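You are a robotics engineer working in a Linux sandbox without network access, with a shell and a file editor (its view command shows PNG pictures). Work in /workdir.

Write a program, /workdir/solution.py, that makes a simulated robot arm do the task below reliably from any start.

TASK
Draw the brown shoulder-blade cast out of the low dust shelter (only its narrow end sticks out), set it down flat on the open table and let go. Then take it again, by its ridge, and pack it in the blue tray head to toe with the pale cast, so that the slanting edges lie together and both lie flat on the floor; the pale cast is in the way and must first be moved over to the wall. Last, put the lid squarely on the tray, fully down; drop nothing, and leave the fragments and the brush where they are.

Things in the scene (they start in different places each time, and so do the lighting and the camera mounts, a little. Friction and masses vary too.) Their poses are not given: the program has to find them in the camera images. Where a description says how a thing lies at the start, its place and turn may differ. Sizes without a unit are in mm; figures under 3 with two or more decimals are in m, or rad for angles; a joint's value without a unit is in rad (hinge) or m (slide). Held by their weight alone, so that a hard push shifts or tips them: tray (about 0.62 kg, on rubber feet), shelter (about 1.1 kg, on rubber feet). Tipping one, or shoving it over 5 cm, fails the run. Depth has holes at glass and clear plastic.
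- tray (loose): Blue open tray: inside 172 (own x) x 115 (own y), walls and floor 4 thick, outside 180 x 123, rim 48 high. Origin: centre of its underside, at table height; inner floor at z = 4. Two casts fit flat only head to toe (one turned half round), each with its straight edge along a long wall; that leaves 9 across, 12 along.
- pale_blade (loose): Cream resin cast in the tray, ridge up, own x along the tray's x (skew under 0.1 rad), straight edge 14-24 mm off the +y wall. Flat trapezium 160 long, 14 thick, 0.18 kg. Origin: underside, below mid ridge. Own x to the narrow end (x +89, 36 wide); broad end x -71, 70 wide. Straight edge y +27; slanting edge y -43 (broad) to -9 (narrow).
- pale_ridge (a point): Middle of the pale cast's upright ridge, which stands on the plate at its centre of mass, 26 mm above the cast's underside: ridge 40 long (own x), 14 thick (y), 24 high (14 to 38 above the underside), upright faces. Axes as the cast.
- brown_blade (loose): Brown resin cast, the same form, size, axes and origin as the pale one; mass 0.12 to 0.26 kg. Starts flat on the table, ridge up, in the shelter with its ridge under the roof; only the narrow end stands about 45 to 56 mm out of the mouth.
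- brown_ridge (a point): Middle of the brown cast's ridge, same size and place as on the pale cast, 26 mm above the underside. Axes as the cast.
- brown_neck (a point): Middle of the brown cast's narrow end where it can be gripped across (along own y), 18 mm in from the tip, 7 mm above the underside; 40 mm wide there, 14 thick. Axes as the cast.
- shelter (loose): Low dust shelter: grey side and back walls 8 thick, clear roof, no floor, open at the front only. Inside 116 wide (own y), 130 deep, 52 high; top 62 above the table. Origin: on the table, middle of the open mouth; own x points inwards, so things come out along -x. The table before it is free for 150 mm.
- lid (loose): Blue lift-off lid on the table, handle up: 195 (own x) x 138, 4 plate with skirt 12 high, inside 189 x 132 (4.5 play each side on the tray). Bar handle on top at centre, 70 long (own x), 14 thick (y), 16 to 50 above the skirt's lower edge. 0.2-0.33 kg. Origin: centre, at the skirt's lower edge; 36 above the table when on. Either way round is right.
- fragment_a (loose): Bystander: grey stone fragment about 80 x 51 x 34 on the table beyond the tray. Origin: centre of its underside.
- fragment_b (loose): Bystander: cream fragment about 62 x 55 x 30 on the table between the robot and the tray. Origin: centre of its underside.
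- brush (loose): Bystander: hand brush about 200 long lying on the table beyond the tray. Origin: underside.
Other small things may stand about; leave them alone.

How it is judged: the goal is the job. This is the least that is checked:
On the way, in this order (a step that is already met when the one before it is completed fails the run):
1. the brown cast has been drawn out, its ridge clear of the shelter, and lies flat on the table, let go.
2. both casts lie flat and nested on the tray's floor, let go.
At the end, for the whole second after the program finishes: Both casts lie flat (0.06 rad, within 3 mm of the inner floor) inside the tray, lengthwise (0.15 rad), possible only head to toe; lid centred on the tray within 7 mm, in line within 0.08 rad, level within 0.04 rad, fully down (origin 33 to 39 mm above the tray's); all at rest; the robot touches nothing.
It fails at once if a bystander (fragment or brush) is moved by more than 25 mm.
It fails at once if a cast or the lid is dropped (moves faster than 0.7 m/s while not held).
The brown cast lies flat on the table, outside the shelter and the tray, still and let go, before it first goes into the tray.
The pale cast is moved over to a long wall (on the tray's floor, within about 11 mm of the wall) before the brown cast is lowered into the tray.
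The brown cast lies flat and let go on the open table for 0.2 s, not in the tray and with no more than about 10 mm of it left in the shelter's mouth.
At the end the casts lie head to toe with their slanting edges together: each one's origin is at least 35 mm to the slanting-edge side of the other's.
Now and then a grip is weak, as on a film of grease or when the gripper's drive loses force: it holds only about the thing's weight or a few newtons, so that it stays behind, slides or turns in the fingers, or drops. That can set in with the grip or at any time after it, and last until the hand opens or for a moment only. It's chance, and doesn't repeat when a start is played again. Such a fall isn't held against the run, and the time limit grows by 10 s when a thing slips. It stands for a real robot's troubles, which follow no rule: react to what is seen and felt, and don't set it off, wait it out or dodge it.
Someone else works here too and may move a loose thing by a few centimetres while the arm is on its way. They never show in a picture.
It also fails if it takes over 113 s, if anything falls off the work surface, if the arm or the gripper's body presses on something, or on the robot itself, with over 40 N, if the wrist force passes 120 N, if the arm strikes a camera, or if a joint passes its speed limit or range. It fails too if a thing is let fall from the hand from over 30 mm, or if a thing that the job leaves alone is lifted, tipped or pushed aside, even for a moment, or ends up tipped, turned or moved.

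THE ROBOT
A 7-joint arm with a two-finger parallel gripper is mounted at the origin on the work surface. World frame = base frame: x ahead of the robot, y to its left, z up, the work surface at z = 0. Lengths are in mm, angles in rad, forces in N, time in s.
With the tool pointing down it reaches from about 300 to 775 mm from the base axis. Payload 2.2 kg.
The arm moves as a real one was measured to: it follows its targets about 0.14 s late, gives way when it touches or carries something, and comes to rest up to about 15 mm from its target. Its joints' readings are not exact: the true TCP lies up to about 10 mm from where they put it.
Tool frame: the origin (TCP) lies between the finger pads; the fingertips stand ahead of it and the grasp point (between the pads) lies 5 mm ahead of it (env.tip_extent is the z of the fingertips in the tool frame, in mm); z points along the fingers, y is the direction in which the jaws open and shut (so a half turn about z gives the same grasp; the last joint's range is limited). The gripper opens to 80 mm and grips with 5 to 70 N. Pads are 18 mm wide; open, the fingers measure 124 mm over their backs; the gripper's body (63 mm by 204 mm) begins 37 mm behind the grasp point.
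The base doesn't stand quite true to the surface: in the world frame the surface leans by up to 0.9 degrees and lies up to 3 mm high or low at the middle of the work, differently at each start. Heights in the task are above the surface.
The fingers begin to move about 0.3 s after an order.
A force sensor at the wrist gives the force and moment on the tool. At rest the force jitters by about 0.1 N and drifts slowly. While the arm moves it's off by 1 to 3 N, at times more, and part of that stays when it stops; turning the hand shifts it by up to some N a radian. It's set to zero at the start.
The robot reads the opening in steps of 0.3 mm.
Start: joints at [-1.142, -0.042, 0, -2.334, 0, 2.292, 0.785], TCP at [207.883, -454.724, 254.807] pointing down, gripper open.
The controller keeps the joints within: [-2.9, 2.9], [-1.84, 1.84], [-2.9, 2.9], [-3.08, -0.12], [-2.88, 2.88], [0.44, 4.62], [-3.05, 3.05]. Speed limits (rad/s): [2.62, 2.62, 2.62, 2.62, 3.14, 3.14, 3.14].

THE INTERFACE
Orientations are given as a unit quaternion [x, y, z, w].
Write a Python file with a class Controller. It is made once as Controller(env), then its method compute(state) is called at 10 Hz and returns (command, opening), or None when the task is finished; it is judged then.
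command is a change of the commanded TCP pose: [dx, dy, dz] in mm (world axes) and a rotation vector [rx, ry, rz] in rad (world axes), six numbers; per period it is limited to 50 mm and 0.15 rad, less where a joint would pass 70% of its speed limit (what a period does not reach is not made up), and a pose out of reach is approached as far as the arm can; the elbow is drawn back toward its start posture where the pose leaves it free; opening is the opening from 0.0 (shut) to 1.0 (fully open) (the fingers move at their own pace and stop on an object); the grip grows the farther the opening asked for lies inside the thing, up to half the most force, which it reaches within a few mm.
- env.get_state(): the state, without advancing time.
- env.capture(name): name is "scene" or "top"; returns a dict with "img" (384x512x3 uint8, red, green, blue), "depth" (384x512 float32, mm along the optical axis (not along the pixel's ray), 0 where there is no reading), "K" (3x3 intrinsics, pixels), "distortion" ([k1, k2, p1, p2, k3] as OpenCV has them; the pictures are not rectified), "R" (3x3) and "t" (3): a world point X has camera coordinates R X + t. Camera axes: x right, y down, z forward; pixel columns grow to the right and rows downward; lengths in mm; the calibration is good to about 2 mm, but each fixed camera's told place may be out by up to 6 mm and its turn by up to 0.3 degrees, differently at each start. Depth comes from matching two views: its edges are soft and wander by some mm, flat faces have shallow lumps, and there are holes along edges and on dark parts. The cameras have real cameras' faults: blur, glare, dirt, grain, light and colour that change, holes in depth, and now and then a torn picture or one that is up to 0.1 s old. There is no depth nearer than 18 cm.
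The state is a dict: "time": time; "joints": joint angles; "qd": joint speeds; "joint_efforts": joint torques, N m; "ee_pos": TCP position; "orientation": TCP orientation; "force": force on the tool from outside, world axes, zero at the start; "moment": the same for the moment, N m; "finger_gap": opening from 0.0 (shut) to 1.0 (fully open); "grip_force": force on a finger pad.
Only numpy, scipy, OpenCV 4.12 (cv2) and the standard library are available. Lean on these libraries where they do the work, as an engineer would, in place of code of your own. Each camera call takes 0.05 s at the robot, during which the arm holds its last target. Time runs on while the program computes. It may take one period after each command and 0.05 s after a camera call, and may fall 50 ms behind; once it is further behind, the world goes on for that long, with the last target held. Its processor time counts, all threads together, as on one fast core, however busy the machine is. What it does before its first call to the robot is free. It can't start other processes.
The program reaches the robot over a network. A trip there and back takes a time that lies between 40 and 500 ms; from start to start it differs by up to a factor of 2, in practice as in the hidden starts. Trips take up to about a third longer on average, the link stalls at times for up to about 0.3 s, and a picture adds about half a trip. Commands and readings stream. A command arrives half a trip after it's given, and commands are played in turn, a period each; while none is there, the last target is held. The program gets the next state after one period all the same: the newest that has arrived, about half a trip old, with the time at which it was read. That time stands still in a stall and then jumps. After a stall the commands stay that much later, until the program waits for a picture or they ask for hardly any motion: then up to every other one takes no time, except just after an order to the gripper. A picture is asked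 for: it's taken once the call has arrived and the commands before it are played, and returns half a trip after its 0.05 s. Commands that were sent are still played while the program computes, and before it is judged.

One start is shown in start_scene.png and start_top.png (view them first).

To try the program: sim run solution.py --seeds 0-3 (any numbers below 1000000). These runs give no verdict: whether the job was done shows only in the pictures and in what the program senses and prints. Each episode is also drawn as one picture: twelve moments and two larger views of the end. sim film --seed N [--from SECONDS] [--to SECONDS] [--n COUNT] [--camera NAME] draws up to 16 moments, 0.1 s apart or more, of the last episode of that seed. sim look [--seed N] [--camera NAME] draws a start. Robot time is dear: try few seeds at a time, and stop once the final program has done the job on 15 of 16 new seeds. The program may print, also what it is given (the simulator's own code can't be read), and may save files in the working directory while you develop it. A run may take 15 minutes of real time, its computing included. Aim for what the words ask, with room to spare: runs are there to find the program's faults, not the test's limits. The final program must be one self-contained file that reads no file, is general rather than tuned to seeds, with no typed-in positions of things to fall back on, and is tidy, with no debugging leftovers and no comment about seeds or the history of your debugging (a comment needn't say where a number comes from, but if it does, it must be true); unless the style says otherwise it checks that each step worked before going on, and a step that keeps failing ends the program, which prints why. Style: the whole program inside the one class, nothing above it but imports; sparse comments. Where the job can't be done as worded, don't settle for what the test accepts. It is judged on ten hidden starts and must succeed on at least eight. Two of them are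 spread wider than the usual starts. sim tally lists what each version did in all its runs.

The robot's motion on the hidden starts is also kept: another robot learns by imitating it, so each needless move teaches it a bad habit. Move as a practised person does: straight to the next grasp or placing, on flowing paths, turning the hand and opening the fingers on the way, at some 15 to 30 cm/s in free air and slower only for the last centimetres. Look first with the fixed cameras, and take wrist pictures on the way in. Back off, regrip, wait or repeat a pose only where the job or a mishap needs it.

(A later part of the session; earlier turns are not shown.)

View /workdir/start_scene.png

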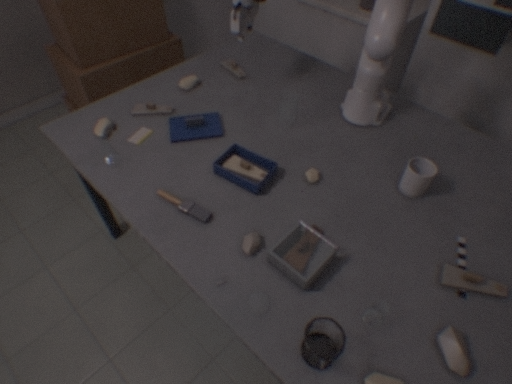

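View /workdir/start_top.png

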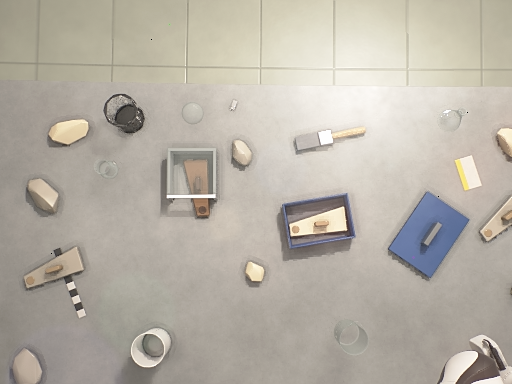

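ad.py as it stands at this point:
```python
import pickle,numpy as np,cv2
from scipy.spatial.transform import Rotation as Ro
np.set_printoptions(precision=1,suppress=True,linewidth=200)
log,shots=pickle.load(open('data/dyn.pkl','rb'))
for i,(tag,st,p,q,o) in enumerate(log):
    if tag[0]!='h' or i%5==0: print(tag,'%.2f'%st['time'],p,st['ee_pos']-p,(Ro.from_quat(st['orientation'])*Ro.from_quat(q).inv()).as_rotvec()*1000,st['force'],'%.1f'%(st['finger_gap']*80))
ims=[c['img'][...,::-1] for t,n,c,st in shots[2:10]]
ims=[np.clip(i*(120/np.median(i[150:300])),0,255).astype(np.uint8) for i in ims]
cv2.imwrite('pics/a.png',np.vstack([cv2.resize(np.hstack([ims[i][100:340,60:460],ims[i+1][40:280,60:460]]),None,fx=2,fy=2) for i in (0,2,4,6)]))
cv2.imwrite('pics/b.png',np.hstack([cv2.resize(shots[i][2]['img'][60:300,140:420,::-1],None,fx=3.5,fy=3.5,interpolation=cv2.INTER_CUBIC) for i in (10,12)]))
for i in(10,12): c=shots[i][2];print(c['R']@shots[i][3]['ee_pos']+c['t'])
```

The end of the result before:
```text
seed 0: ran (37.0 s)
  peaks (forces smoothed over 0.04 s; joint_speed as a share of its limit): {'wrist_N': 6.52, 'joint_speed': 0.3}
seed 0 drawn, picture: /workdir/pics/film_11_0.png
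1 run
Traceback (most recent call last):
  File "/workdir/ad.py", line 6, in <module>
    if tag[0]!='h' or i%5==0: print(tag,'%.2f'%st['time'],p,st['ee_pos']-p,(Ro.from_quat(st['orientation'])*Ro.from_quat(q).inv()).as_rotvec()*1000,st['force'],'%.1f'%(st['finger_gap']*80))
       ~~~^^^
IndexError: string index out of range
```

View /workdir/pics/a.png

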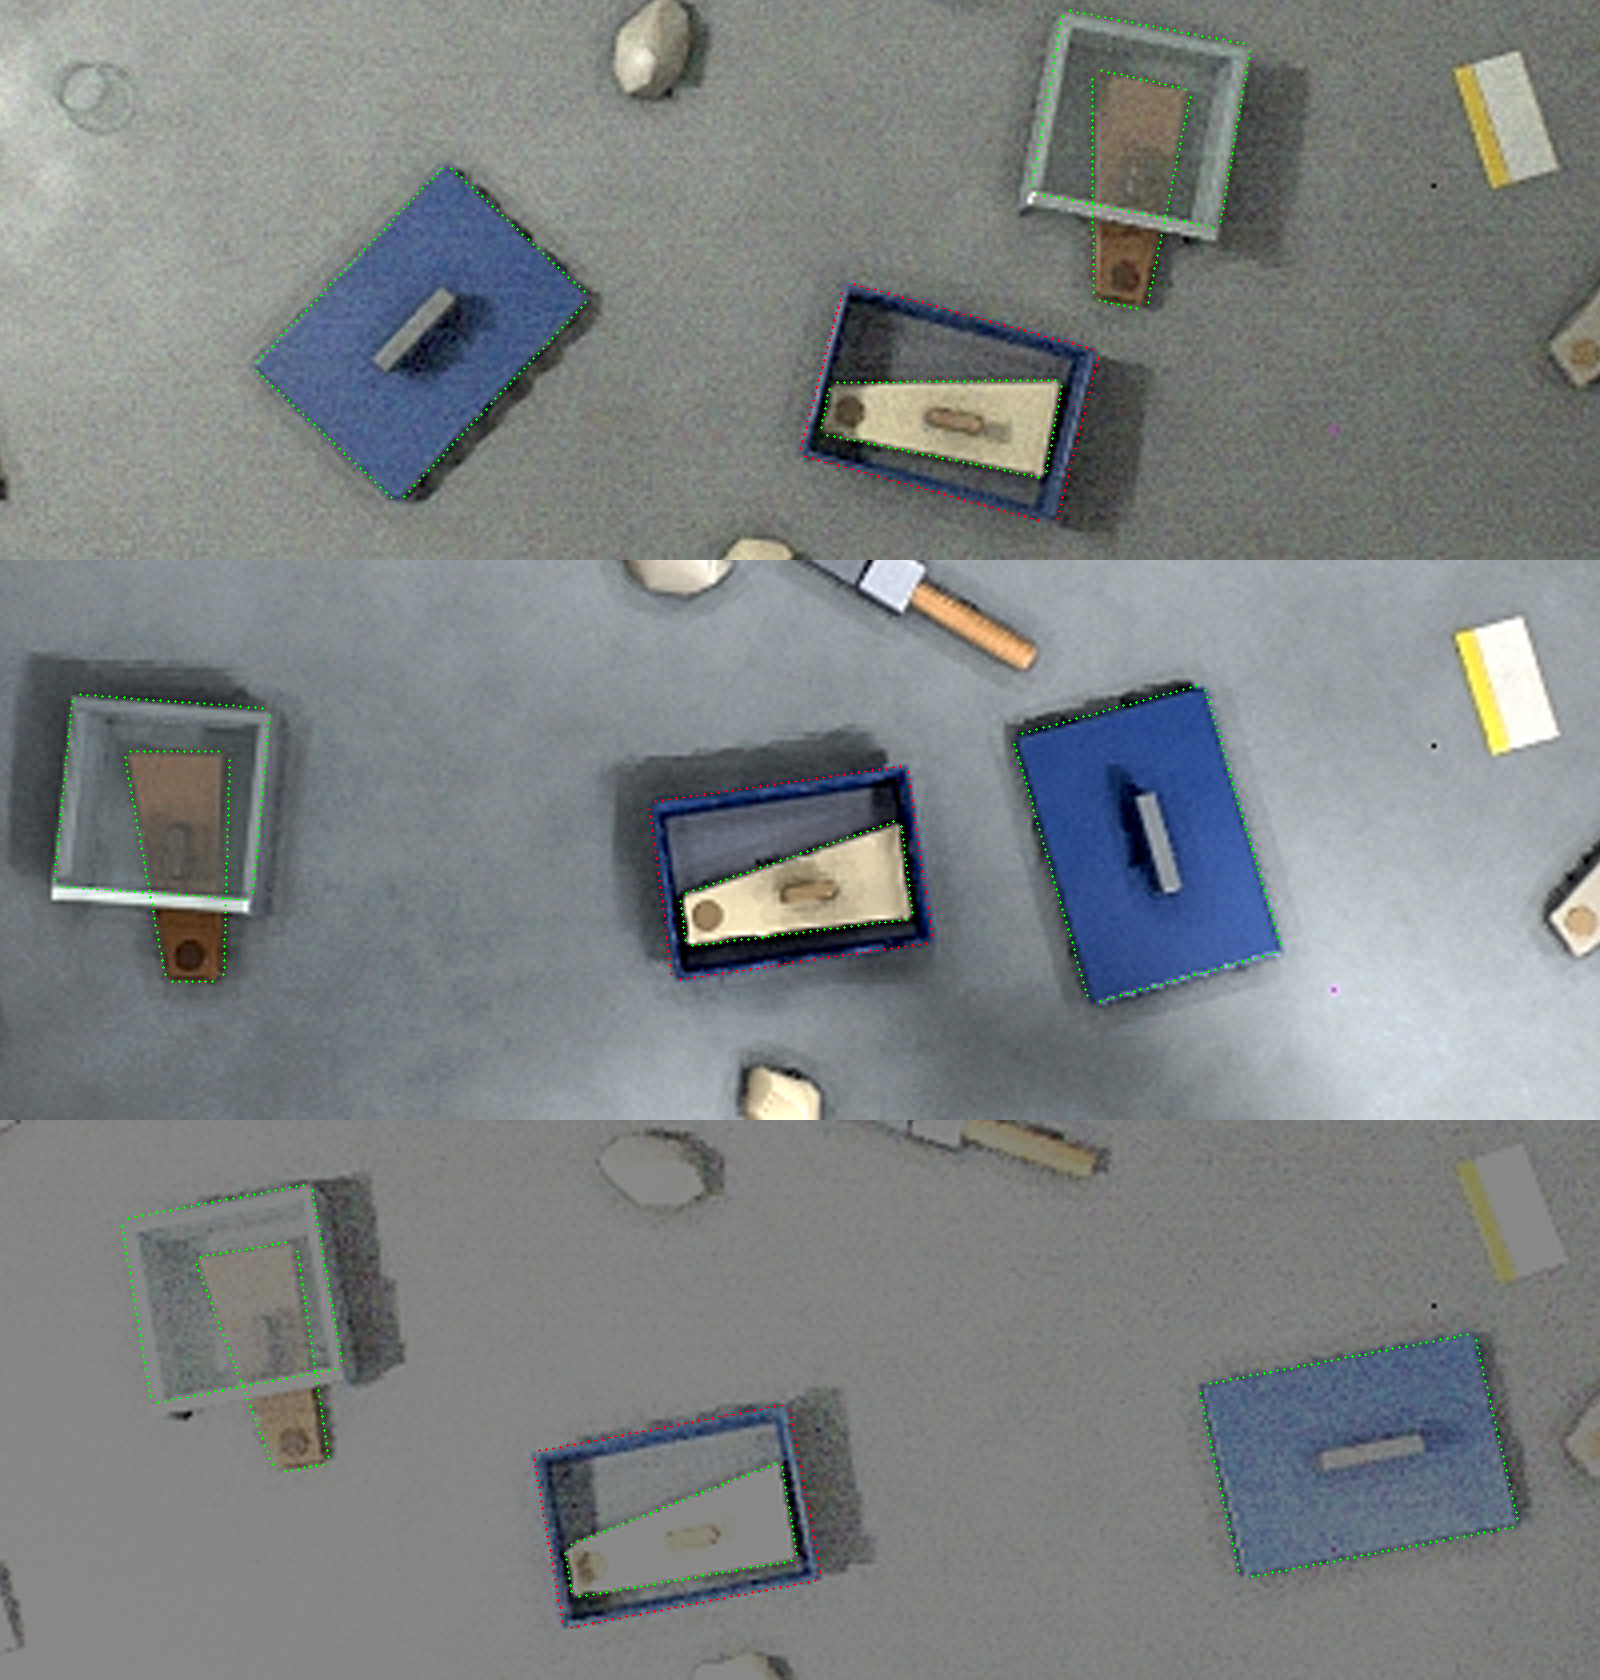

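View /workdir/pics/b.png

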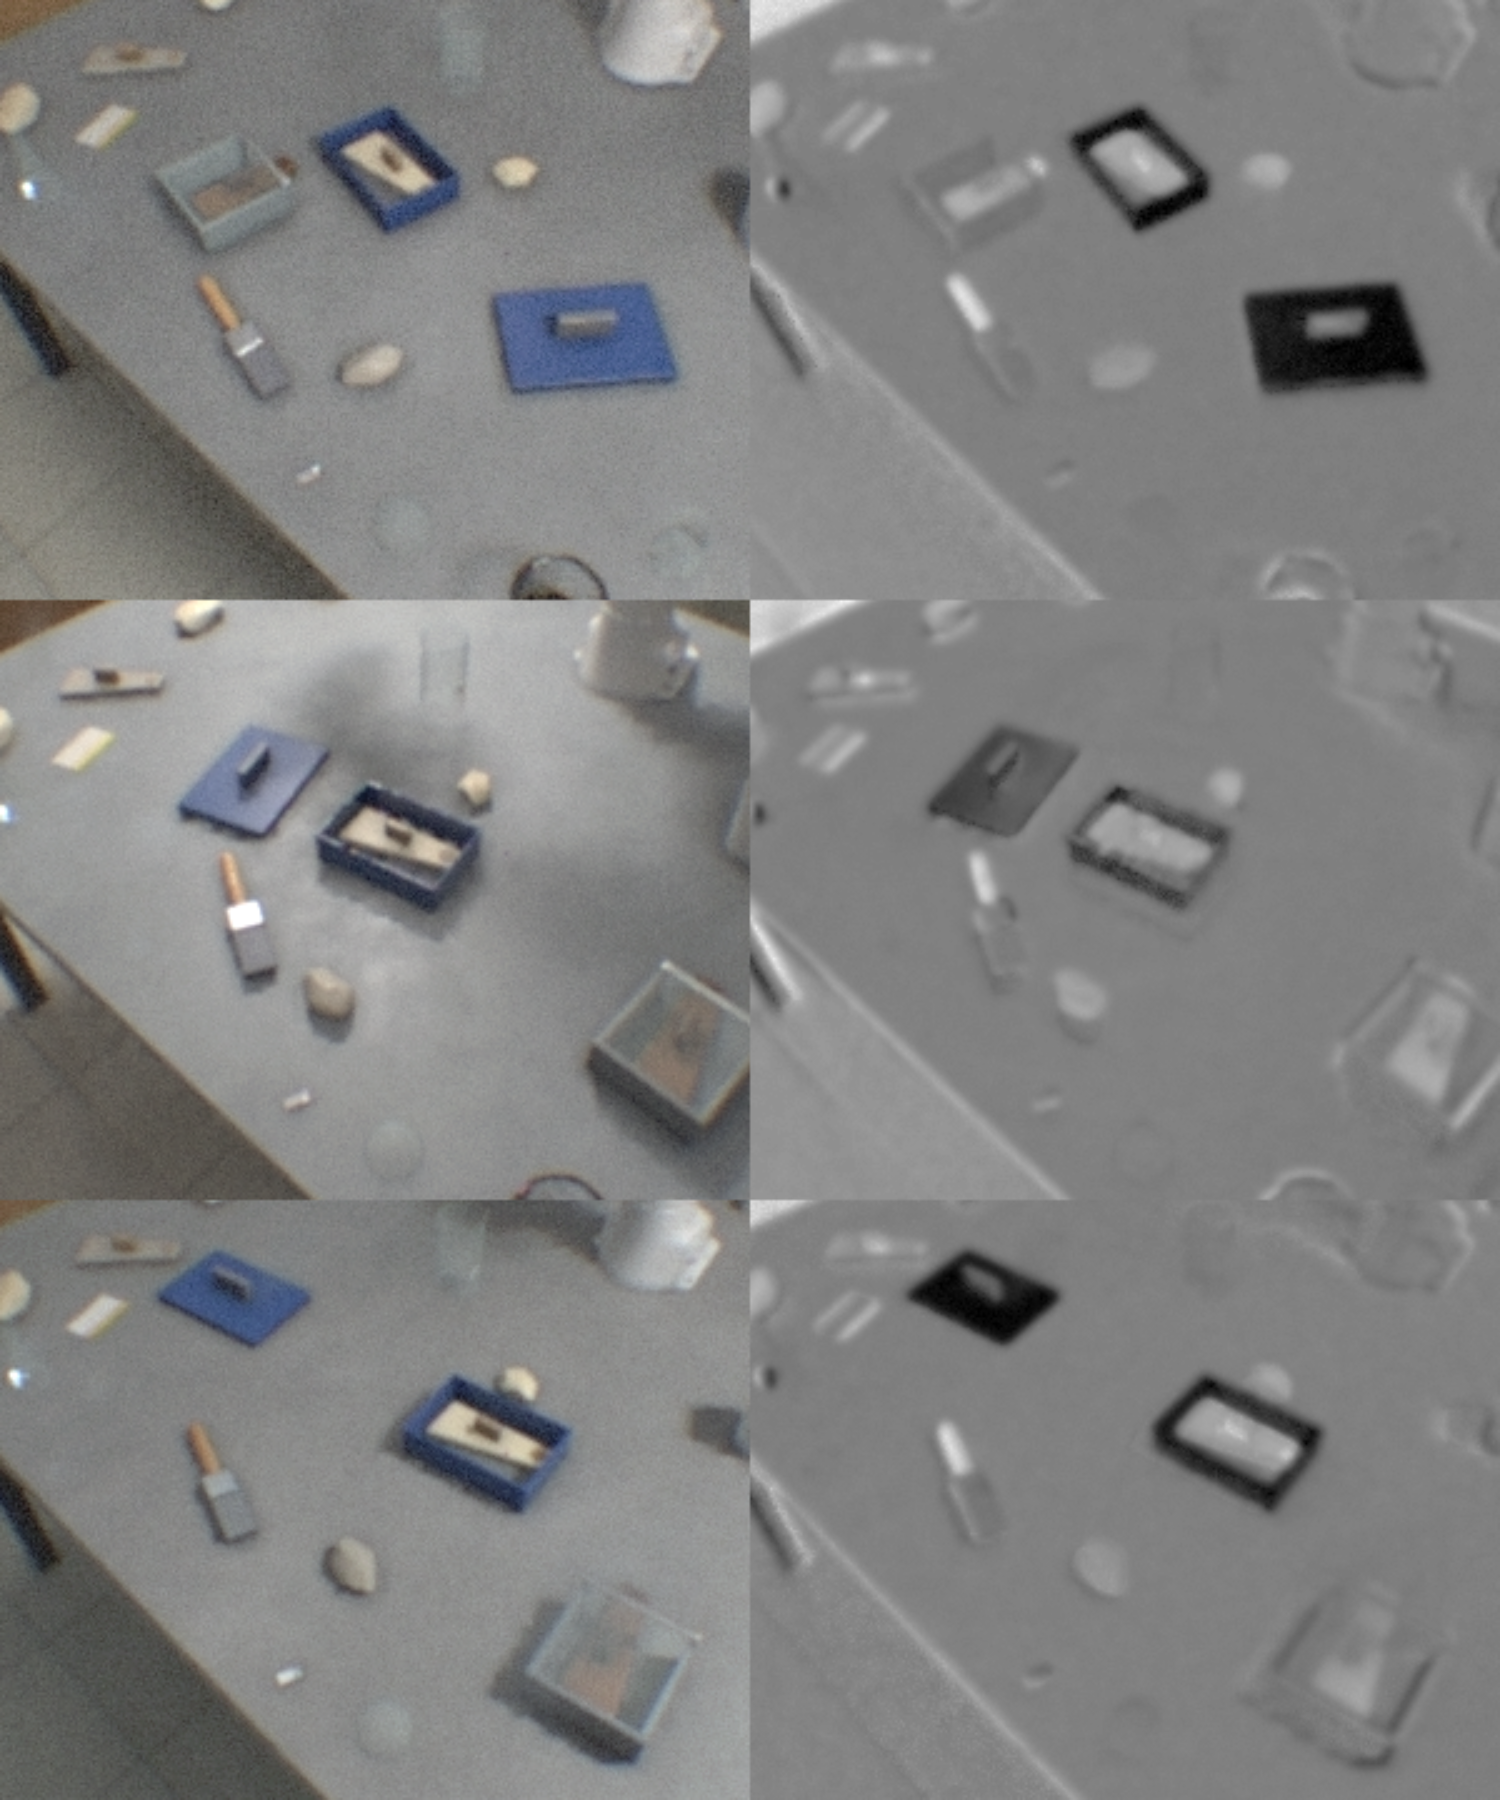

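```bash
cd /workdir; sed -i "s/tag\[0\]!='h' or i%5==0/tag[:1]!='h' and (i%2==0 or tag in('touch','small')) or i%15==0/" ad.py; python3 ad.py
```

```text
 0.00 [ 207.9 -454.7  254.4] [0. 0. 0.] [0. 0. 0.] [0. 0. 0.] 80.0
neck 0.70 [ 213.9 -451.7  251.3] [-6.  -3.   3.1] [  3.1   4.9 -20.8] [-0.1 -0.1 -0. ] 80.0
neck 0.90 [ 230.7 -443.4  242.8] [-21.6 -10.5  11.3] [ 12.3  18.9 -75.7] [-0.7 -0.5 -0.1] 80.0
neck 1.10 [ 256.1 -430.8  229.8] [-36.4 -17.4  20. ] [  20.    37.9 -125.5] [-0.6 -0.2 -0.2] 80.0
neck 1.30 [ 288.1 -414.8  213.5] [-46.4 -22.6  25.4] [  20.8   52.6 -160.2] [-2.1 -0.2 -0.2] 80.0
neck 1.50 [ 324.7 -396.6  194.8] [-53.  -25.8  28.9] [  23.9   58.  -185.9] [-0.2  1.3 -0.1] 80.0
neck 1.70 [ 363.9 -377.1  174.8] [-57.3 -27.4  31.5] [  25.8   60.  -201.8] [-0.9  0.1 -0.2] 80.0
neck 1.90 [ 403.6 -357.4  154.5] [-59.3 -27.2  32.7] [  26.1   59.9 -207.3] [-0.2 -0.7 -0.1] 80.0
neck 2.00 [ 423.  -347.7  144.6] [-60.2 -25.7  32.1] [  25.4   59.6 -206.1] [-0.8 -0.3 -0. ] 80.0
neck 2.10 [ 441.8 -338.4  135.1] [-61.2 -23.3  31. ] [  24.1   59.3 -202.3] [-1.5  0.1  0.7] 80.0
neck 2.30 [ 476.4 -321.2  117.4] [-59.5 -19.5  29.4] [  20.7   57.  -186.7] [-1.2  1.3  0.7] 80.0
neck 2.50 [ 505.3 -306.7  102.6] [-52.8 -16.1  26.4] [  20.2   49.8 -163.2] [-1.8 -0.2 -0.9] 80.0
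neck 2.70 [ 526.7 -296.1   91.7] [-42.5 -11.3  20.6] [  21.8   39.6 -131.5] [-1.4  0.6 -1.5] 80.0
neck 2.90 [ 538.3 -290.3   85.8] [-28.8  -5.1  12.9] [ 21.6  27.3 -89.7] [-0.7 -1.  -0.1] 80.0
neck 3.10 [ 539.9 -289.6   85. ] [-13.3   1.4   4.3] [ 17.5  14.8 -40.9] [-0.6  0.5 -0.2] 80.0
neck 3.30 [ 539.9 -289.6   85. ] [-6.1  3.3  0.1] [ 15.2   9.5 -19.2] [-1.4 -0.5 -0.7] 80.0
neck 3.50 [ 539.9 -289.6   85. ] [-5.   2.7  0.2] [ 13.3   7.8 -14.3] [-1.7 -0.1 -0.5] 80.0
neck 3.70 [ 539.9 -289.6   85. ] [-4.9  2.6  0.4] [ 12.4   7.5 -12. ] [-2.  -0.3 -0.5] 80.0
table 4.48 [ 537.9 -289.6   84. ] [-2.7  3.2  1.4] [11.5  7.5 -8.1] [-1.8 -0.2 -0.5] 80.0
table 4.68 [ 524.4 -289.8   77.2] [10.9  3.3  8.2] [11.2  7.5 -7.2] [-1.9 -0.4 -0.3] 80.0
table 4.88 [ 502.6 -290.    66.2] [30.6  2.7 17. ] [ 7.3  7.6 -2.4] [-0.6 -1.   0.2] 80.0
table 5.08 [ 478.1 -290.3   53.8] [39.8  1.1 18.7] [ 0.7 10.6  0.5] [-1.1 -0.5 -1.4] 80.0
table 5.28 [ 456.3 -290.6   42.8] [36.6 -1.5 15.8] [-1.8 13.6  0.2] [-0.8 -1.2 -0.9] 80.0
table 5.48 [ 442.8 -290.8   36. ] [25.6 -2.1 10.7] [-0.8 13.7  0.3] [-1.9 -1.4 -0.5] 80.0
table 5.58 [ 440.9 -290.8   35. ] [17.1 -2.2  6.8] [ 0.  13.6 -0.2] [-2.3 -0.6 -0. ] 80.0
table 5.68 [ 440.9 -290.8   35. ] [ 8.8 -2.1  3.1] [ 1.  13.4 -1.2] [-1.4 -0.2 -0. ] 80.0
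table 5.88 [ 440.9 -290.8   35. ] [ 1.  -1.6 -0.3] [ 2.8 13.1 -3.1] [-1.5 -0.8 -0.2] 80.0
table 6.08 [ 440.9 -290.8   35. ] [ 1.6 -0.5 -0.1] [ 3.3 11.6 -1.8] [-1.4 -0.  -0.7] 80.0
table 6.28 [ 440.9 -290.8   35. ] [ 1.9 -0.2  0. ] [ 3.4 11.2 -1.2] [-1.5 -0.4 -0.8] 80.0
touch 6.48 [ 440.9 -290.8   34. ] [ 1.9 -0.2  1. ] [ 3.3 11.2 -1.2] [-1.3 -0.4 -0.7] 80.0
touch 6.58 [ 440.9 -290.8   33. ] [ 1.9 -0.2  2. ] [ 3.3 11.2 -1.2] [-1.2 -0.4 -0.6] 80.0
touch 6.68 [ 440.9 -290.8   32. ] [ 1.9 -0.2  3. ] [ 3.3 11.1 -1.2] [-1.2 -0.4 -0.7] 80.0
touch 6.78 [ 440.9 -290.8   31. ] [ 1.9 -0.2  4. ] [ 3.2 11.  -1.3] [-1.4 -0.4 -0.6] 80.0
touch 6.88 [ 440.9 -290.8   30. ] [ 1.8 -0.1  4.6] [ 3.3 10.8 -1.5] [-1.3 -0.2 -0.3] 80.0
touch 6.98 [ 440.9 -290.8   29. ] [1.7 0.1 4.8] [ 3.7 10.6 -1.9] [-1.6 -0.3 -0.3] 80.0
touch 7.08 [ 440.9 -290.8   28. ] [1.5 0.4 4.8] [ 4.2 10.4 -2.5] [-1.5 -0.4 -0.4] 80.0
touch 7.18 [ 440.9 -290.8   27. ] [1.3 0.7 4.8] [ 4.8 10.2 -3. ] [-1.6 -0.1 -0.1] 80.0
touch 7.28 [ 440.9 -290.8   26. ] [1.2 1.  4.7] [ 5.4 10.  -3.5] [-1.2 -0.4 -0.6] 80.0
touch 7.38 [ 440.9 -290.8   25. ] [1.  1.3 4.8] [ 5.9  9.8 -4. ] [-1.4 -0.6 -0.3] 80.0
touch 7.48 [ 440.9 -290.8   24. ] [0.8 1.6 4.9] [ 6.4  9.6 -4.5] [-1.2 -0.5 -0.6] 80.0
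touch 7.58 [ 440.9 -290.8   23. ] [0.7 1.9 5. ] [ 6.8  9.4 -5. ] [-0.9 -0.4 -0.6] 80.0
touch 7.68 [ 440.9 -290.8   22. ] [0.5 2.2 5.1] [ 7.3  9.2 -5.4] [-1.5 -0.3 -0.3] 80.0
touch 7.78 [ 440.9 -290.8   21. ] [0.4 2.4 5.2] [ 7.7  9.  -5.9] [-1.1  0.  -0.7] 80.0
touch 7.88 [ 440.9 -290.8   20. ] [0.2 2.7 5.3] [ 8.2  8.8 -6.4] [-1.2 -0.3 -0. ] 80.0
touch 7.98 [ 440.9 -290.8   19. ] [0.  3.  5.4] [ 8.6  8.6 -6.7] [-1.7 -0.7 -0.3] 80.0
touch 8.08 [ 440.9 -290.8   18. ] [-0.1  3.4  5.6] [ 8.8  8.3 -6.2] [-1.2 -0.2 -0.3] 80.0
touch 8.18 [ 440.9 -290.8   17. ] [-0.2  3.8  5.7] [ 8.9  8.1 -5.4] [-1.4 -0.3 -0.3] 80.0
touch 8.28 [ 440.9 -290.8   16. ] [-0.2  4.2  5.8] [ 9.   7.9 -4.4] [-1.5 -0.5 -0.3] 80.0
touch 8.38 [ 440.9 -290.8   15. ] [-0.4  4.5  5.9] [ 9.   7.8 -3.4] [-1.8 -0.7  0. ] 80.0
touch 8.48 [ 440.9 -290.8   14. ] [-0.6  4.7  5.9] [ 8.8  7.8 -2.6] [-1.5 -0.7 -0. ] 80.0
touch 8.58 [ 440.9 -290.8   13. ] [-1.   4.8  6. ] [ 8.6  7.9 -1.9] [-1.4 -0.4 -0.6] 80.0
touch 8.68 [ 440.9 -290.8   12. ] [-1.3  4.8  6.1] [ 8.4  8.1 -1.2] [-1.4 -0.8 -0.4] 80.0
touch 8.78 [ 440.9 -290.8   11. ] [-1.2  4.8  6.8] [6.9 6.9 0. ] [-2.1  0.2  1.9] 80.0
touch 8.88 [ 440.9 -290.8   10. ] [-1.2  4.8  7.8] [6.5 6.9 1. ] [-2.4  0.4  2. ] 80.0
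touch 8.98 [ 440.9 -290.8    9. ] [-1.2  4.8  8.7] [6.1 6.9 2. ] [-2.6  0.4  2.9] 80.0
touch 9.08 [ 440.9 -290.8    8. ] [-1.2  4.8  9.6] [5.6 6.7 2.9] [-3.3  0.7  3.9] 80.0
touch 9.18 [ 440.9 -290.8    8. ] [-1.2  4.8  9.5] [5.1 6.6 3.7] [-3.4  1.1  4.7] 80.0
touch 9.28 [ 440.9 -290.8    8. ] [-1.2  4.8  9.5] [4.7 6.5 4.6] [-3.7  1.4  5.7] 80.0
touch 9.38 [ 440.9 -290.8    8. ] [-1.1  4.8  9.5] [4.3 6.4 5.4] [-3.3  1.4  5.5] 80.0
touch 9.48 [ 440.9 -290.8    8. ] [-1.1  4.8  9.5] [3.8 6.3 6.5] [-3.2  1.2  5.4] 80.0
touch 9.58 [ 440.9 -290.8    8. ] [-1.   4.8  9.5] [3.4 6.2 7.3] [-3.4  1.1  5.3] 80.0
touch 9.68 [ 440.9 -290.8    8. ] [-1.   4.8  9.5] [3.1 6.2 7.7] [-3.3  1.   5.4] 80.0
touch 9.78 [ 440.9 -290.8    8. ] [-1.   4.8  9.5] [3.  6.3 7.9] [-3.4  0.9  5.2] 80.0
touch 9.88 [ 440.9 -290.8    8. ] [-1.   4.8  9.5] [2.8 6.3 8.1] [-3.4  0.9  5.3] 80.0
up 10.67 [ 440.9 -290.8   17.6] [-0.9  4.8 -0. ] [2.6 6.5 8.4] [-3.3  1.1  5.6] 80.0
up 10.87 [ 440.9 -290.8   40.4] [ -0.9   4.8 -22.8] [2.6 6.5 8.2] [-3.4  1.2  5.3] 80.0
up 11.07 [ 440.9 -290.8   67.6] [  0.8   3.1 -46.2] [-0.3 -0.3  6.6] [-1.3 -0.5 -1.7] 80.0
up 11.27 [ 440.9 -290.8   90.4] [  6.9  -1.3 -49.1] [ -0.  -12.7   7.9] [-2.2 -0.5 -0.4] 80.0
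up 11.47 [ 440.9 -290.8  100. ] [ 11.   -5.2 -29.4] [ -1.8 -16.6  14.2] [-1.5 -1.2 -1.8] 80.0
pale 11.67 [ 441.4 -284.5   99.6] [  8.7 -11.6  -8.8] [ -3.8 -17.5  -4.6] [-1.5 -1.2  0.4] 80.0
pale 11.87 [ 442.8 -267.    98.6] [  5.  -25.2  -3.8] [  5.8 -25.4 -65.4] [-2.2 -1.  -0.5] 80.0
pale 12.07 [ 445.  -240.5   97.1] [  2.8 -39.9  -5.6] [  27.8  -37.2 -137.5] [-1.4 -1.2 -0.9] 70.0
pale 12.17 [ 446.3 -224.5   96.2] [  2.7 -45.9  -6.4] [  36.7  -43.  -165.2] [-1.8 -1.5 -1.7] 60.3
pale 12.27 [ 447.8 -207.1   95.2] [  3.2 -50.5  -6.6] [  44.8  -48.  -189.3] [-2.1 -0.3 -1.1] 50.3
pale 12.47 [ 451.  -168.9   93. ] [  4.5 -55.9  -5.8] [  55.9  -54.  -222.6] [-2.6  0.6  0.1] 33.2
pale 12.67 [ 454.3 -128.    90.6] [  5.1 -57.3  -4.7] [  63.9  -56.2 -241. ] [-3.  -1.8 -0.9] 31.9
pale 12.87 [457.8 -86.6  88.2] [  4.4 -56.8  -4.3] [  67.2  -53.9 -247.9] [-2.5 -1.4 -0.5] 31.9
pale 13.07 [461.1 -46.8  85.9] [  3.4 -54.2  -4.3] [  66.3  -49.  -243.5] [-1.1 -0.7 -0.3] 31.9
pale 13.27 [464.1 -10.7  83.8] [  1.5 -48.4  -4.6] [  63.   -42.5 -227.4] [-2.8 -0.4 -0.5] 31.9
pale 13.47 [466.6  19.5  82.1] [ -3.1 -39.8  -5.2] [  57.   -34.3 -199.3] [-3.  -1.4  0.8] 31.9
pale 13.67 [468.4  41.8  80.8] [ -4.8 -29.6  -4.2] [  47.7  -26.  -159.3] [-1.4 -1.7 -0.2] 31.9
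pale 13.87 [469.4  53.9  80.1] [ -4.5 -16.8  -2.1] [  35.8  -17.6 -107.3] [-2.5 -1.8  0. ] 31.9
pale 14.07 [469.5  55.5  80. ] [-3.8 -2.3 -1. ] [ 24.1  -8.4 -49.1] [-1.4 -1.1  0.6] 31.9
pale 14.27 [469.5  55.5  80. ] [-3.1  2.7 -1. ] [ 15.7  -6.  -20.9] [-1.8 -2.3 -0.1] 31.9
pale 14.47 [469.5  55.5  80. ] [-2.9  0.4 -1.9] [  8.7  -5.5 -12.3] [-1.3 -2.4  0.1] 31.9
pale 14.67 [469.5  55.5  80. ] [-2.7 -1.1 -2.7] [ 2.4 -5.1 -6.7] [-1.5 -2.3 -0.2] 31.9
small 15.45 [470.3  55.5  80. ] [-3.1 -0.8 -3.7] [-0.9 -2.7 -3.5] [-1.6 -2.3 -0. ] 31.9
small 15.55 [471.8  55.5  80. ] [-4.5 -0.8 -3.7] [-0.9 -2.7 -3.5] [-1.8 -2.5 -0.2] 31.9
small 15.65 [472.5  55.5  80. ] [-5.1 -1.  -3.7] [-0.5 -2.6 -3.9] [-1.3 -2.6 -0.3] 31.9
small 15.75 [472.5  55.5  80. ] [-4.5 -1.3 -3.5] [-0.3 -3.1 -4.2] [-1.  -2.3 -0.2] 31.9
small 15.85 [472.5  55.5  80. ] [-3.4 -1.5 -3.2] [-0.4 -4.2 -4.2] [-1.7 -2.2 -0.1] 31.9
small 15.95 [472.5  55.5  80. ] [-2.6 -1.4 -3. ] [-0.5 -5.  -4.2] [-1.6 -1.7 -0.2] 31.9
small 16.05 [472.5  55.5  80. ] [-2.3 -1.2 -3.1] [-0.7 -4.9 -4. ] [-1.7 -2.1 -0.1] 31.9
small 16.15 [472.5  55.5  80. ] [-2.3 -1.1 -3.2] [-0.8 -4.4 -3.9] [-1.6 -1.9 -0.3] 31.9
small 16.25 [472.5  55.5  80. ] [-2.3 -1.1 -3.4] [-1.  -3.7 -3.9] [-1.6 -2.1 -0.1] 31.9
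small 16.34 [472.5  55.5  80. ] [-2.3 -1.1 -3.6] [-1.1 -3.2 -3.9] [-1.7 -2.2  0. ] 31.9
small 16.45 [472.5  56.3  80. ] [-2.3 -1.9 -3.8] [-1.3 -2.7 -3.8] [-1.8 -2.1 -0.1] 31.9
small 16.55 [472.5  57.7  80. ] [-2.2 -3.4 -3.9] [-1.4 -2.3 -3.8] [-1.7 -1.9 -0.1] 31.9
small 16.65 [472.5  58.5  80. ] [-2.2 -4.  -4. ] [-1.6 -2.  -3.9] [-1.7 -2.  -0.1] 31.9
small 16.75 [472.5  58.5  80. ] [-2.2 -3.3 -4.1] [-1.7 -1.8 -4. ] [-1.8 -2.  -0.1] 31.9
small 16.85 [472.5  58.5  80. ] [-2.2 -2.2 -4.1] [-1.8 -1.7 -4. ] [-1.4 -2.2  0.1] 31.9
small 16.95 [472.5  58.5  80. ] [-2.2 -1.2 -4.2] [-1.8 -1.5 -3.7] [-1.3 -2.7 -0.3] 31.9
small 17.05 [472.5  58.5  80. ] [-2.2 -0.8 -4.3] [-1.9 -1.3 -3.5] [-1.3 -2.5  0.1] 31.9
small 17.15 [472.5  58.5  80. ] [-2.1 -0.9 -4.4] [-2.1 -1.  -3.6] [-1.6 -2.4  0.2] 31.9
small 17.25 [472.5  58.5  80. ] [-2.1 -1.1 -4.4] [-2.2 -0.8 -3.7] [-1.7 -2.5 -0. ] 31.9
small 17.35 [472.5  58.5  80. ] [-2.1 -1.3 -4.5] [-2.4 -0.5 -3.7] [-1.4 -2.6 -0.2] 31.9
small 17.45 [472.5  58.5  80.8] [-2.  -1.3 -5.4] [-2.5 -0.3 -3.8] [-1.6 -2.7 -0.2] 31.9
small 17.55 [472.5  58.5  82.2] [-2.  -1.3 -6.9] [-2.6 -0.1 -3.7] [-1.5 -2.7 -0.4] 31.9
small 17.65 [472.5  58.5  83. ] [-1.9 -1.2 -7.7] [-2.5 -0.  -3.8] [-1.7 -2.7 -0.6] 31.9
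small 17.75 [472.5  58.5  83. ] [-1.7 -1.1 -7.6] [-2.2 -0.3 -3.8] [-1.9 -2.4 -0.4] 31.9
small 17.85 [472.5  58.5  83. ] [-1.2 -1.  -7.4] [-1.8 -0.8 -3.8] [-1.6 -2.  -0.4] 31.9
small 17.95 [472.5  58.5  83. ] [-0.9 -1.  -7.3] [-1.6 -1.3 -3.7] [-1.6 -2.  -0.1] 31.9
small 18.05 [472.5  58.5  83. ] [-0.7 -1.  -7.2] [-1.6 -1.3 -3.8] [-1.4 -2.3 -0. ] 31.9
small 18.15 [472.5  58.5  83. ] [-0.7 -1.  -7.3] [-1.8 -1.2 -3.8] [-1.4 -2.3 -0.1] 31.9
small 18.25 [472.5  58.5  83. ] [-0.7 -1.  -7.3] [-1.9 -1.  -3.7] [-1.6 -2.4 -0.1] 31.9
small 18.35 [472.5  58.5  83. ] [-0.7 -1.1 -7.4] [-2.  -0.9 -3.7] [-1.4 -2.4 -0.2] 31.9
small 18.45 [471.   58.5  83. ] [ 0.8 -1.1 -7.4] [-2.2 -0.8 -3.7] [-1.6 -2.5 -0.1] 31.9
small 18.55 [468.1  58.5  83. ] [ 3.7 -1.1 -7.5] [-2.3 -0.7 -3.7] [-1.4 -2.4  0. ] 31.9
small 18.65 [466.5  58.5  83. ] [ 5.2 -1.  -7.5] [-2.4 -0.5 -3.7] [-1.5 -2.3 -0.2] 31.9
small 18.75 [466.5  58.5  83. ] [ 5.2 -0.9 -7.6] [-2.4 -0.4 -3.7] [-1.5 -2.5 -0.1] 31.9
small 18.85 [466.5  58.5  83. ] [ 5.1 -0.6 -7.6] [-2.4 -0.2 -3.6] [-1.5 -2.3 -0.2] 31.9
small 18.95 [466.5  58.5  83. ] [ 5.1 -0.3 -7.7] [-2.4 -0.1 -3.5] [-1.2 -2.4 -0.3] 31.9
small 19.05 [466.5  58.5  83. ] [ 5.1 -0.3 -7.7] [-2.5  0.  -3.5] [-1.2 -2.6 -0.2] 31.9
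small 19.15 [466.5  58.5  83. ] [ 5.  -0.3 -7.7] [-2.6  0.1 -3.5] [-1.2 -2.6 -0.2] 31.9
small 19.25 [466.5  58.5  83. ] [ 5.  -0.3 -7.8] [-2.7  0.2 -3.5] [-1.4 -2.4 -0.1] 31.9
small 19.35 [466.5  58.5  83. ] [ 5.  -0.4 -7.8] [-2.9  0.3 -3.5] [-1.4 -2.5 -0.4] 31.9
small 19.45 [466.5  57.   83. ] [ 5.   1.1 -7.9] [-3.   0.5 -3.5] [-1.4 -2.4 -0.2] 31.9
small 19.55 [466.5  54.1  83. ] [ 5.   4.  -7.9] [-3.1  0.5 -3.5] [-1.3 -2.4 -0.3] 31.9
small 19.64 [466.5  52.5  83. ] [ 5.   5.3 -7.9] [-3.1  0.6 -3.3] [-1.4 -1.9 -0.1] 31.9
small 19.75 [466.5  52.5  83. ] [ 5.1  3.9 -8. ] [-3.2  0.8 -3.1] [-1.8 -2.1  0.1] 31.9
small 19.85 [466.5  52.5  83. ] [ 5.4  1.7 -8. ] [-3.6  0.9 -3. ] [-1.8 -2.5 -0.6] 31.9
small 19.95 [466.5  52.5  83. ] [ 5.6 -0.  -8. ] [-4.   1.  -3.3] [-1.6 -2.6  0.1] 31.9
small 20.04 [466.5  52.5  83. ] [ 5.6 -0.8 -8.1] [-4.   1.  -3.5] [-1.6 -2.1  0.1] 31.9
small 20.15 [466.5  52.5  83. ] [ 5.6 -0.9 -8.1] [-3.8  1.1 -3.6] [-1.4 -2.   0.2] 31.9
small 20.25 [466.5  52.5  83. ] [ 5.6 -0.7 -8.1] [-3.7  1.1 -3.5] [-1.5 -1.9 -0.1] 31.9
small 20.35 [466.5  52.5  83. ] [ 5.6 -0.5 -8.1] [-3.7  1.2 -3.4] [-1.5 -2.  -0.1] 31.9
small 20.45 [466.5  52.5  81.4] [ 5.6 -0.4 -6.5] [-3.8  1.2 -3.4] [-1.4 -2.1 -0.1] 31.9
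small 20.55 [466.5  52.5  78.6] [ 5.6 -0.4 -3.7] [-3.9  1.3 -3.4] [-1.3 -2.2 -0.1] 31.9
small 20.65 [466.5  52.5  77. ] [ 5.5 -0.5 -2.1] [-4.1  1.3 -3.3] [-1.2 -2.1 -0.1] 31.9
small 20.75 [466.5  52.5  77. ] [ 5.2 -0.6 -2.3] [-4.4  1.9 -3.3] [-1.5 -2.1 -0.1] 31.9
small 20.85 [466.5  52.5  77. ] [ 4.5 -0.7 -2.7] [-4.9  3.2 -3.3] [-1.4 -2.4  0.4] 31.9
small 20.95 [466.5  52.5  77. ] [ 3.9 -0.7 -3.1] [-5.3  4.4 -3.3] [-1.8 -2.2 -0.2] 31.9
small 21.05 [466.5  52.5  77. ] [ 3.6 -0.7 -3.3] [-5.4  4.9 -3.2] [-1.6 -2.1 -0.1] 31.9
small 21.15 [466.5  52.5  77. ] [ 3.6 -0.7 -3.3] [-5.4  4.9 -3.2] [-1.5 -2.1 -0.1] 31.9
small 21.25 [466.5  52.5  77. ] [ 3.6 -0.7 -3.3] [-5.4  5.  -3.2] [-1.5 -2.1 -0.1] 31.9
small 21.35 [466.5  52.5  77. ] [ 3.6 -0.8 -3.3] [-5.4  5.  -3.2] [-1.6 -2.1  0. ] 31.9
lid 21.45 [467.8  54.4  77.1] [ 2.3 -2.6 -3.4] [-5.5  5.   2.9] [-1.5 -2.1  0.1] 31.9
lid 21.65 [477.5  68.   77.8] [ -7.4 -15.9  -4.1] [-5.1  5.3 47.3] [-1.5 -1.9 -0.1] 31.9
lid 21.75 [485.3  79.   78.4] [-15.3 -25.5  -4.7] [-3.8  5.5 82.8] [-1.3 -1.6 -0.1] 31.9
lid 21.85 [494.7  92.2  79. ] [-23.9 -35.   -4.6] [ -2.4   3.2 117.7] [-0.8 -2.9  0.6] 31.9
lid 22.05 [517.3 124.2  80.7] [-36.5 -48.6  -0.2] [ -1.6 -10.  165.2] [-2.3 -2.8  0.2] 31.9
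lid 22.25 [543.2 160.6  82.5] [-44.2 -55.8   3.1] [ -0.8 -13.5 194.3] [-3.  -2.7  0.5] 31.9
lid 22.44 [570.2 198.7  84.5] [-48.8 -60.8   3.3] [ -0.  -13.2 212.3] [-2.7 -1.3 -0.4] 31.9
lid 22.65 [596.  235.1  86.3] [-47.7 -58.9   2.8] [  0.6 -11.7 204.6] [-3.2 -1.8  0.5] 31.9
lid 22.85 [618.7 267.   88. ] [-44.2 -54.    2.7] [  0.9 -10.  186.9] [-0.7 -0.9 -1.1] 31.9
lid 23.05 [635.9 291.3  89.2] [-37.2 -44.5   2.5] [  0.7  -8.3 154. ] [-3.4 -1.9  1.5] 31.9
lid 23.25 [645.5 304.9  89.9] [-26.3 -30.3   2. ] [  0.   -6.8 106.3] [-1.9 -1.3  0.3] 31.9
lid 23.45 [646.8 306.8  90. ] [-12.7 -12.9   1. ] [-0.7 -6.3 50.6] [-2.3 -0.7  0.2] 31.9
lid 23.65 [646.8 306.8  90. ] [-4.8 -5.1 -0.9] [-0.8 -7.1 26.2] [-2.2 -1.2 -0.3] 31.9
lid 23.85 [646.8 306.8  90. ] [-3.  -4.2 -1.7] [-0.9 -7.4 21.5] [-1.7 -1.1 -0.2] 31.9
lid 24.05 [646.8 306.8  90. ] [-2.7 -4.  -1.3] [-0.7 -7.6 19.9] [-1.9 -1.1 -0.6] 31.9
h0 25.32 [629.5 274.9 132.6] [ 16.8  25.6 -39.7] [-14.4  55.1  51.1] [-2.3 -0.7 -0.5] 41.9
h0 26.82 [516.   66.3 411.4] [ 37.5  43.2 -57.2] [-26.7 108.8  71.5] [-4.  -1.3 -1.3] 48.1
h0 28.32 [488.3   0.  536.4] [  0.4   0.9 -36.9] [ 4.7 87.3 -2.8] [-1.1 -0.3 -0.8] 48.1
h0 29.82 [542.7   0.  774.4] [-25.5   0.5 -75.1] [  2.2 178.4   1.6] [-0.3  1.4 -0.9] 48.1
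h0 31.32 [560.   0. 850.] [-3.2  0.5 -6.9] [ 0.6 14.8  1. ] [ 0.  -0.5 -1.4] 48.1
h1 33.54 [560.   0. 850.] [-3.   0.6 -6.6] [-365.6   12.2    3.9] [-0.5 -0.7  0.6] 48.1
h1 35.04 [560.   0. 850.] [-2.2 -1.  -5.9] [-8.   7.  -4.6] [-0.1  0.2  0.6] 48.1
[ 11.4 -20.7 653.6]
[ 12.9 -21.9 652.8]
```

View /workdir/pics/a.png

View /workdir/pics/b.png

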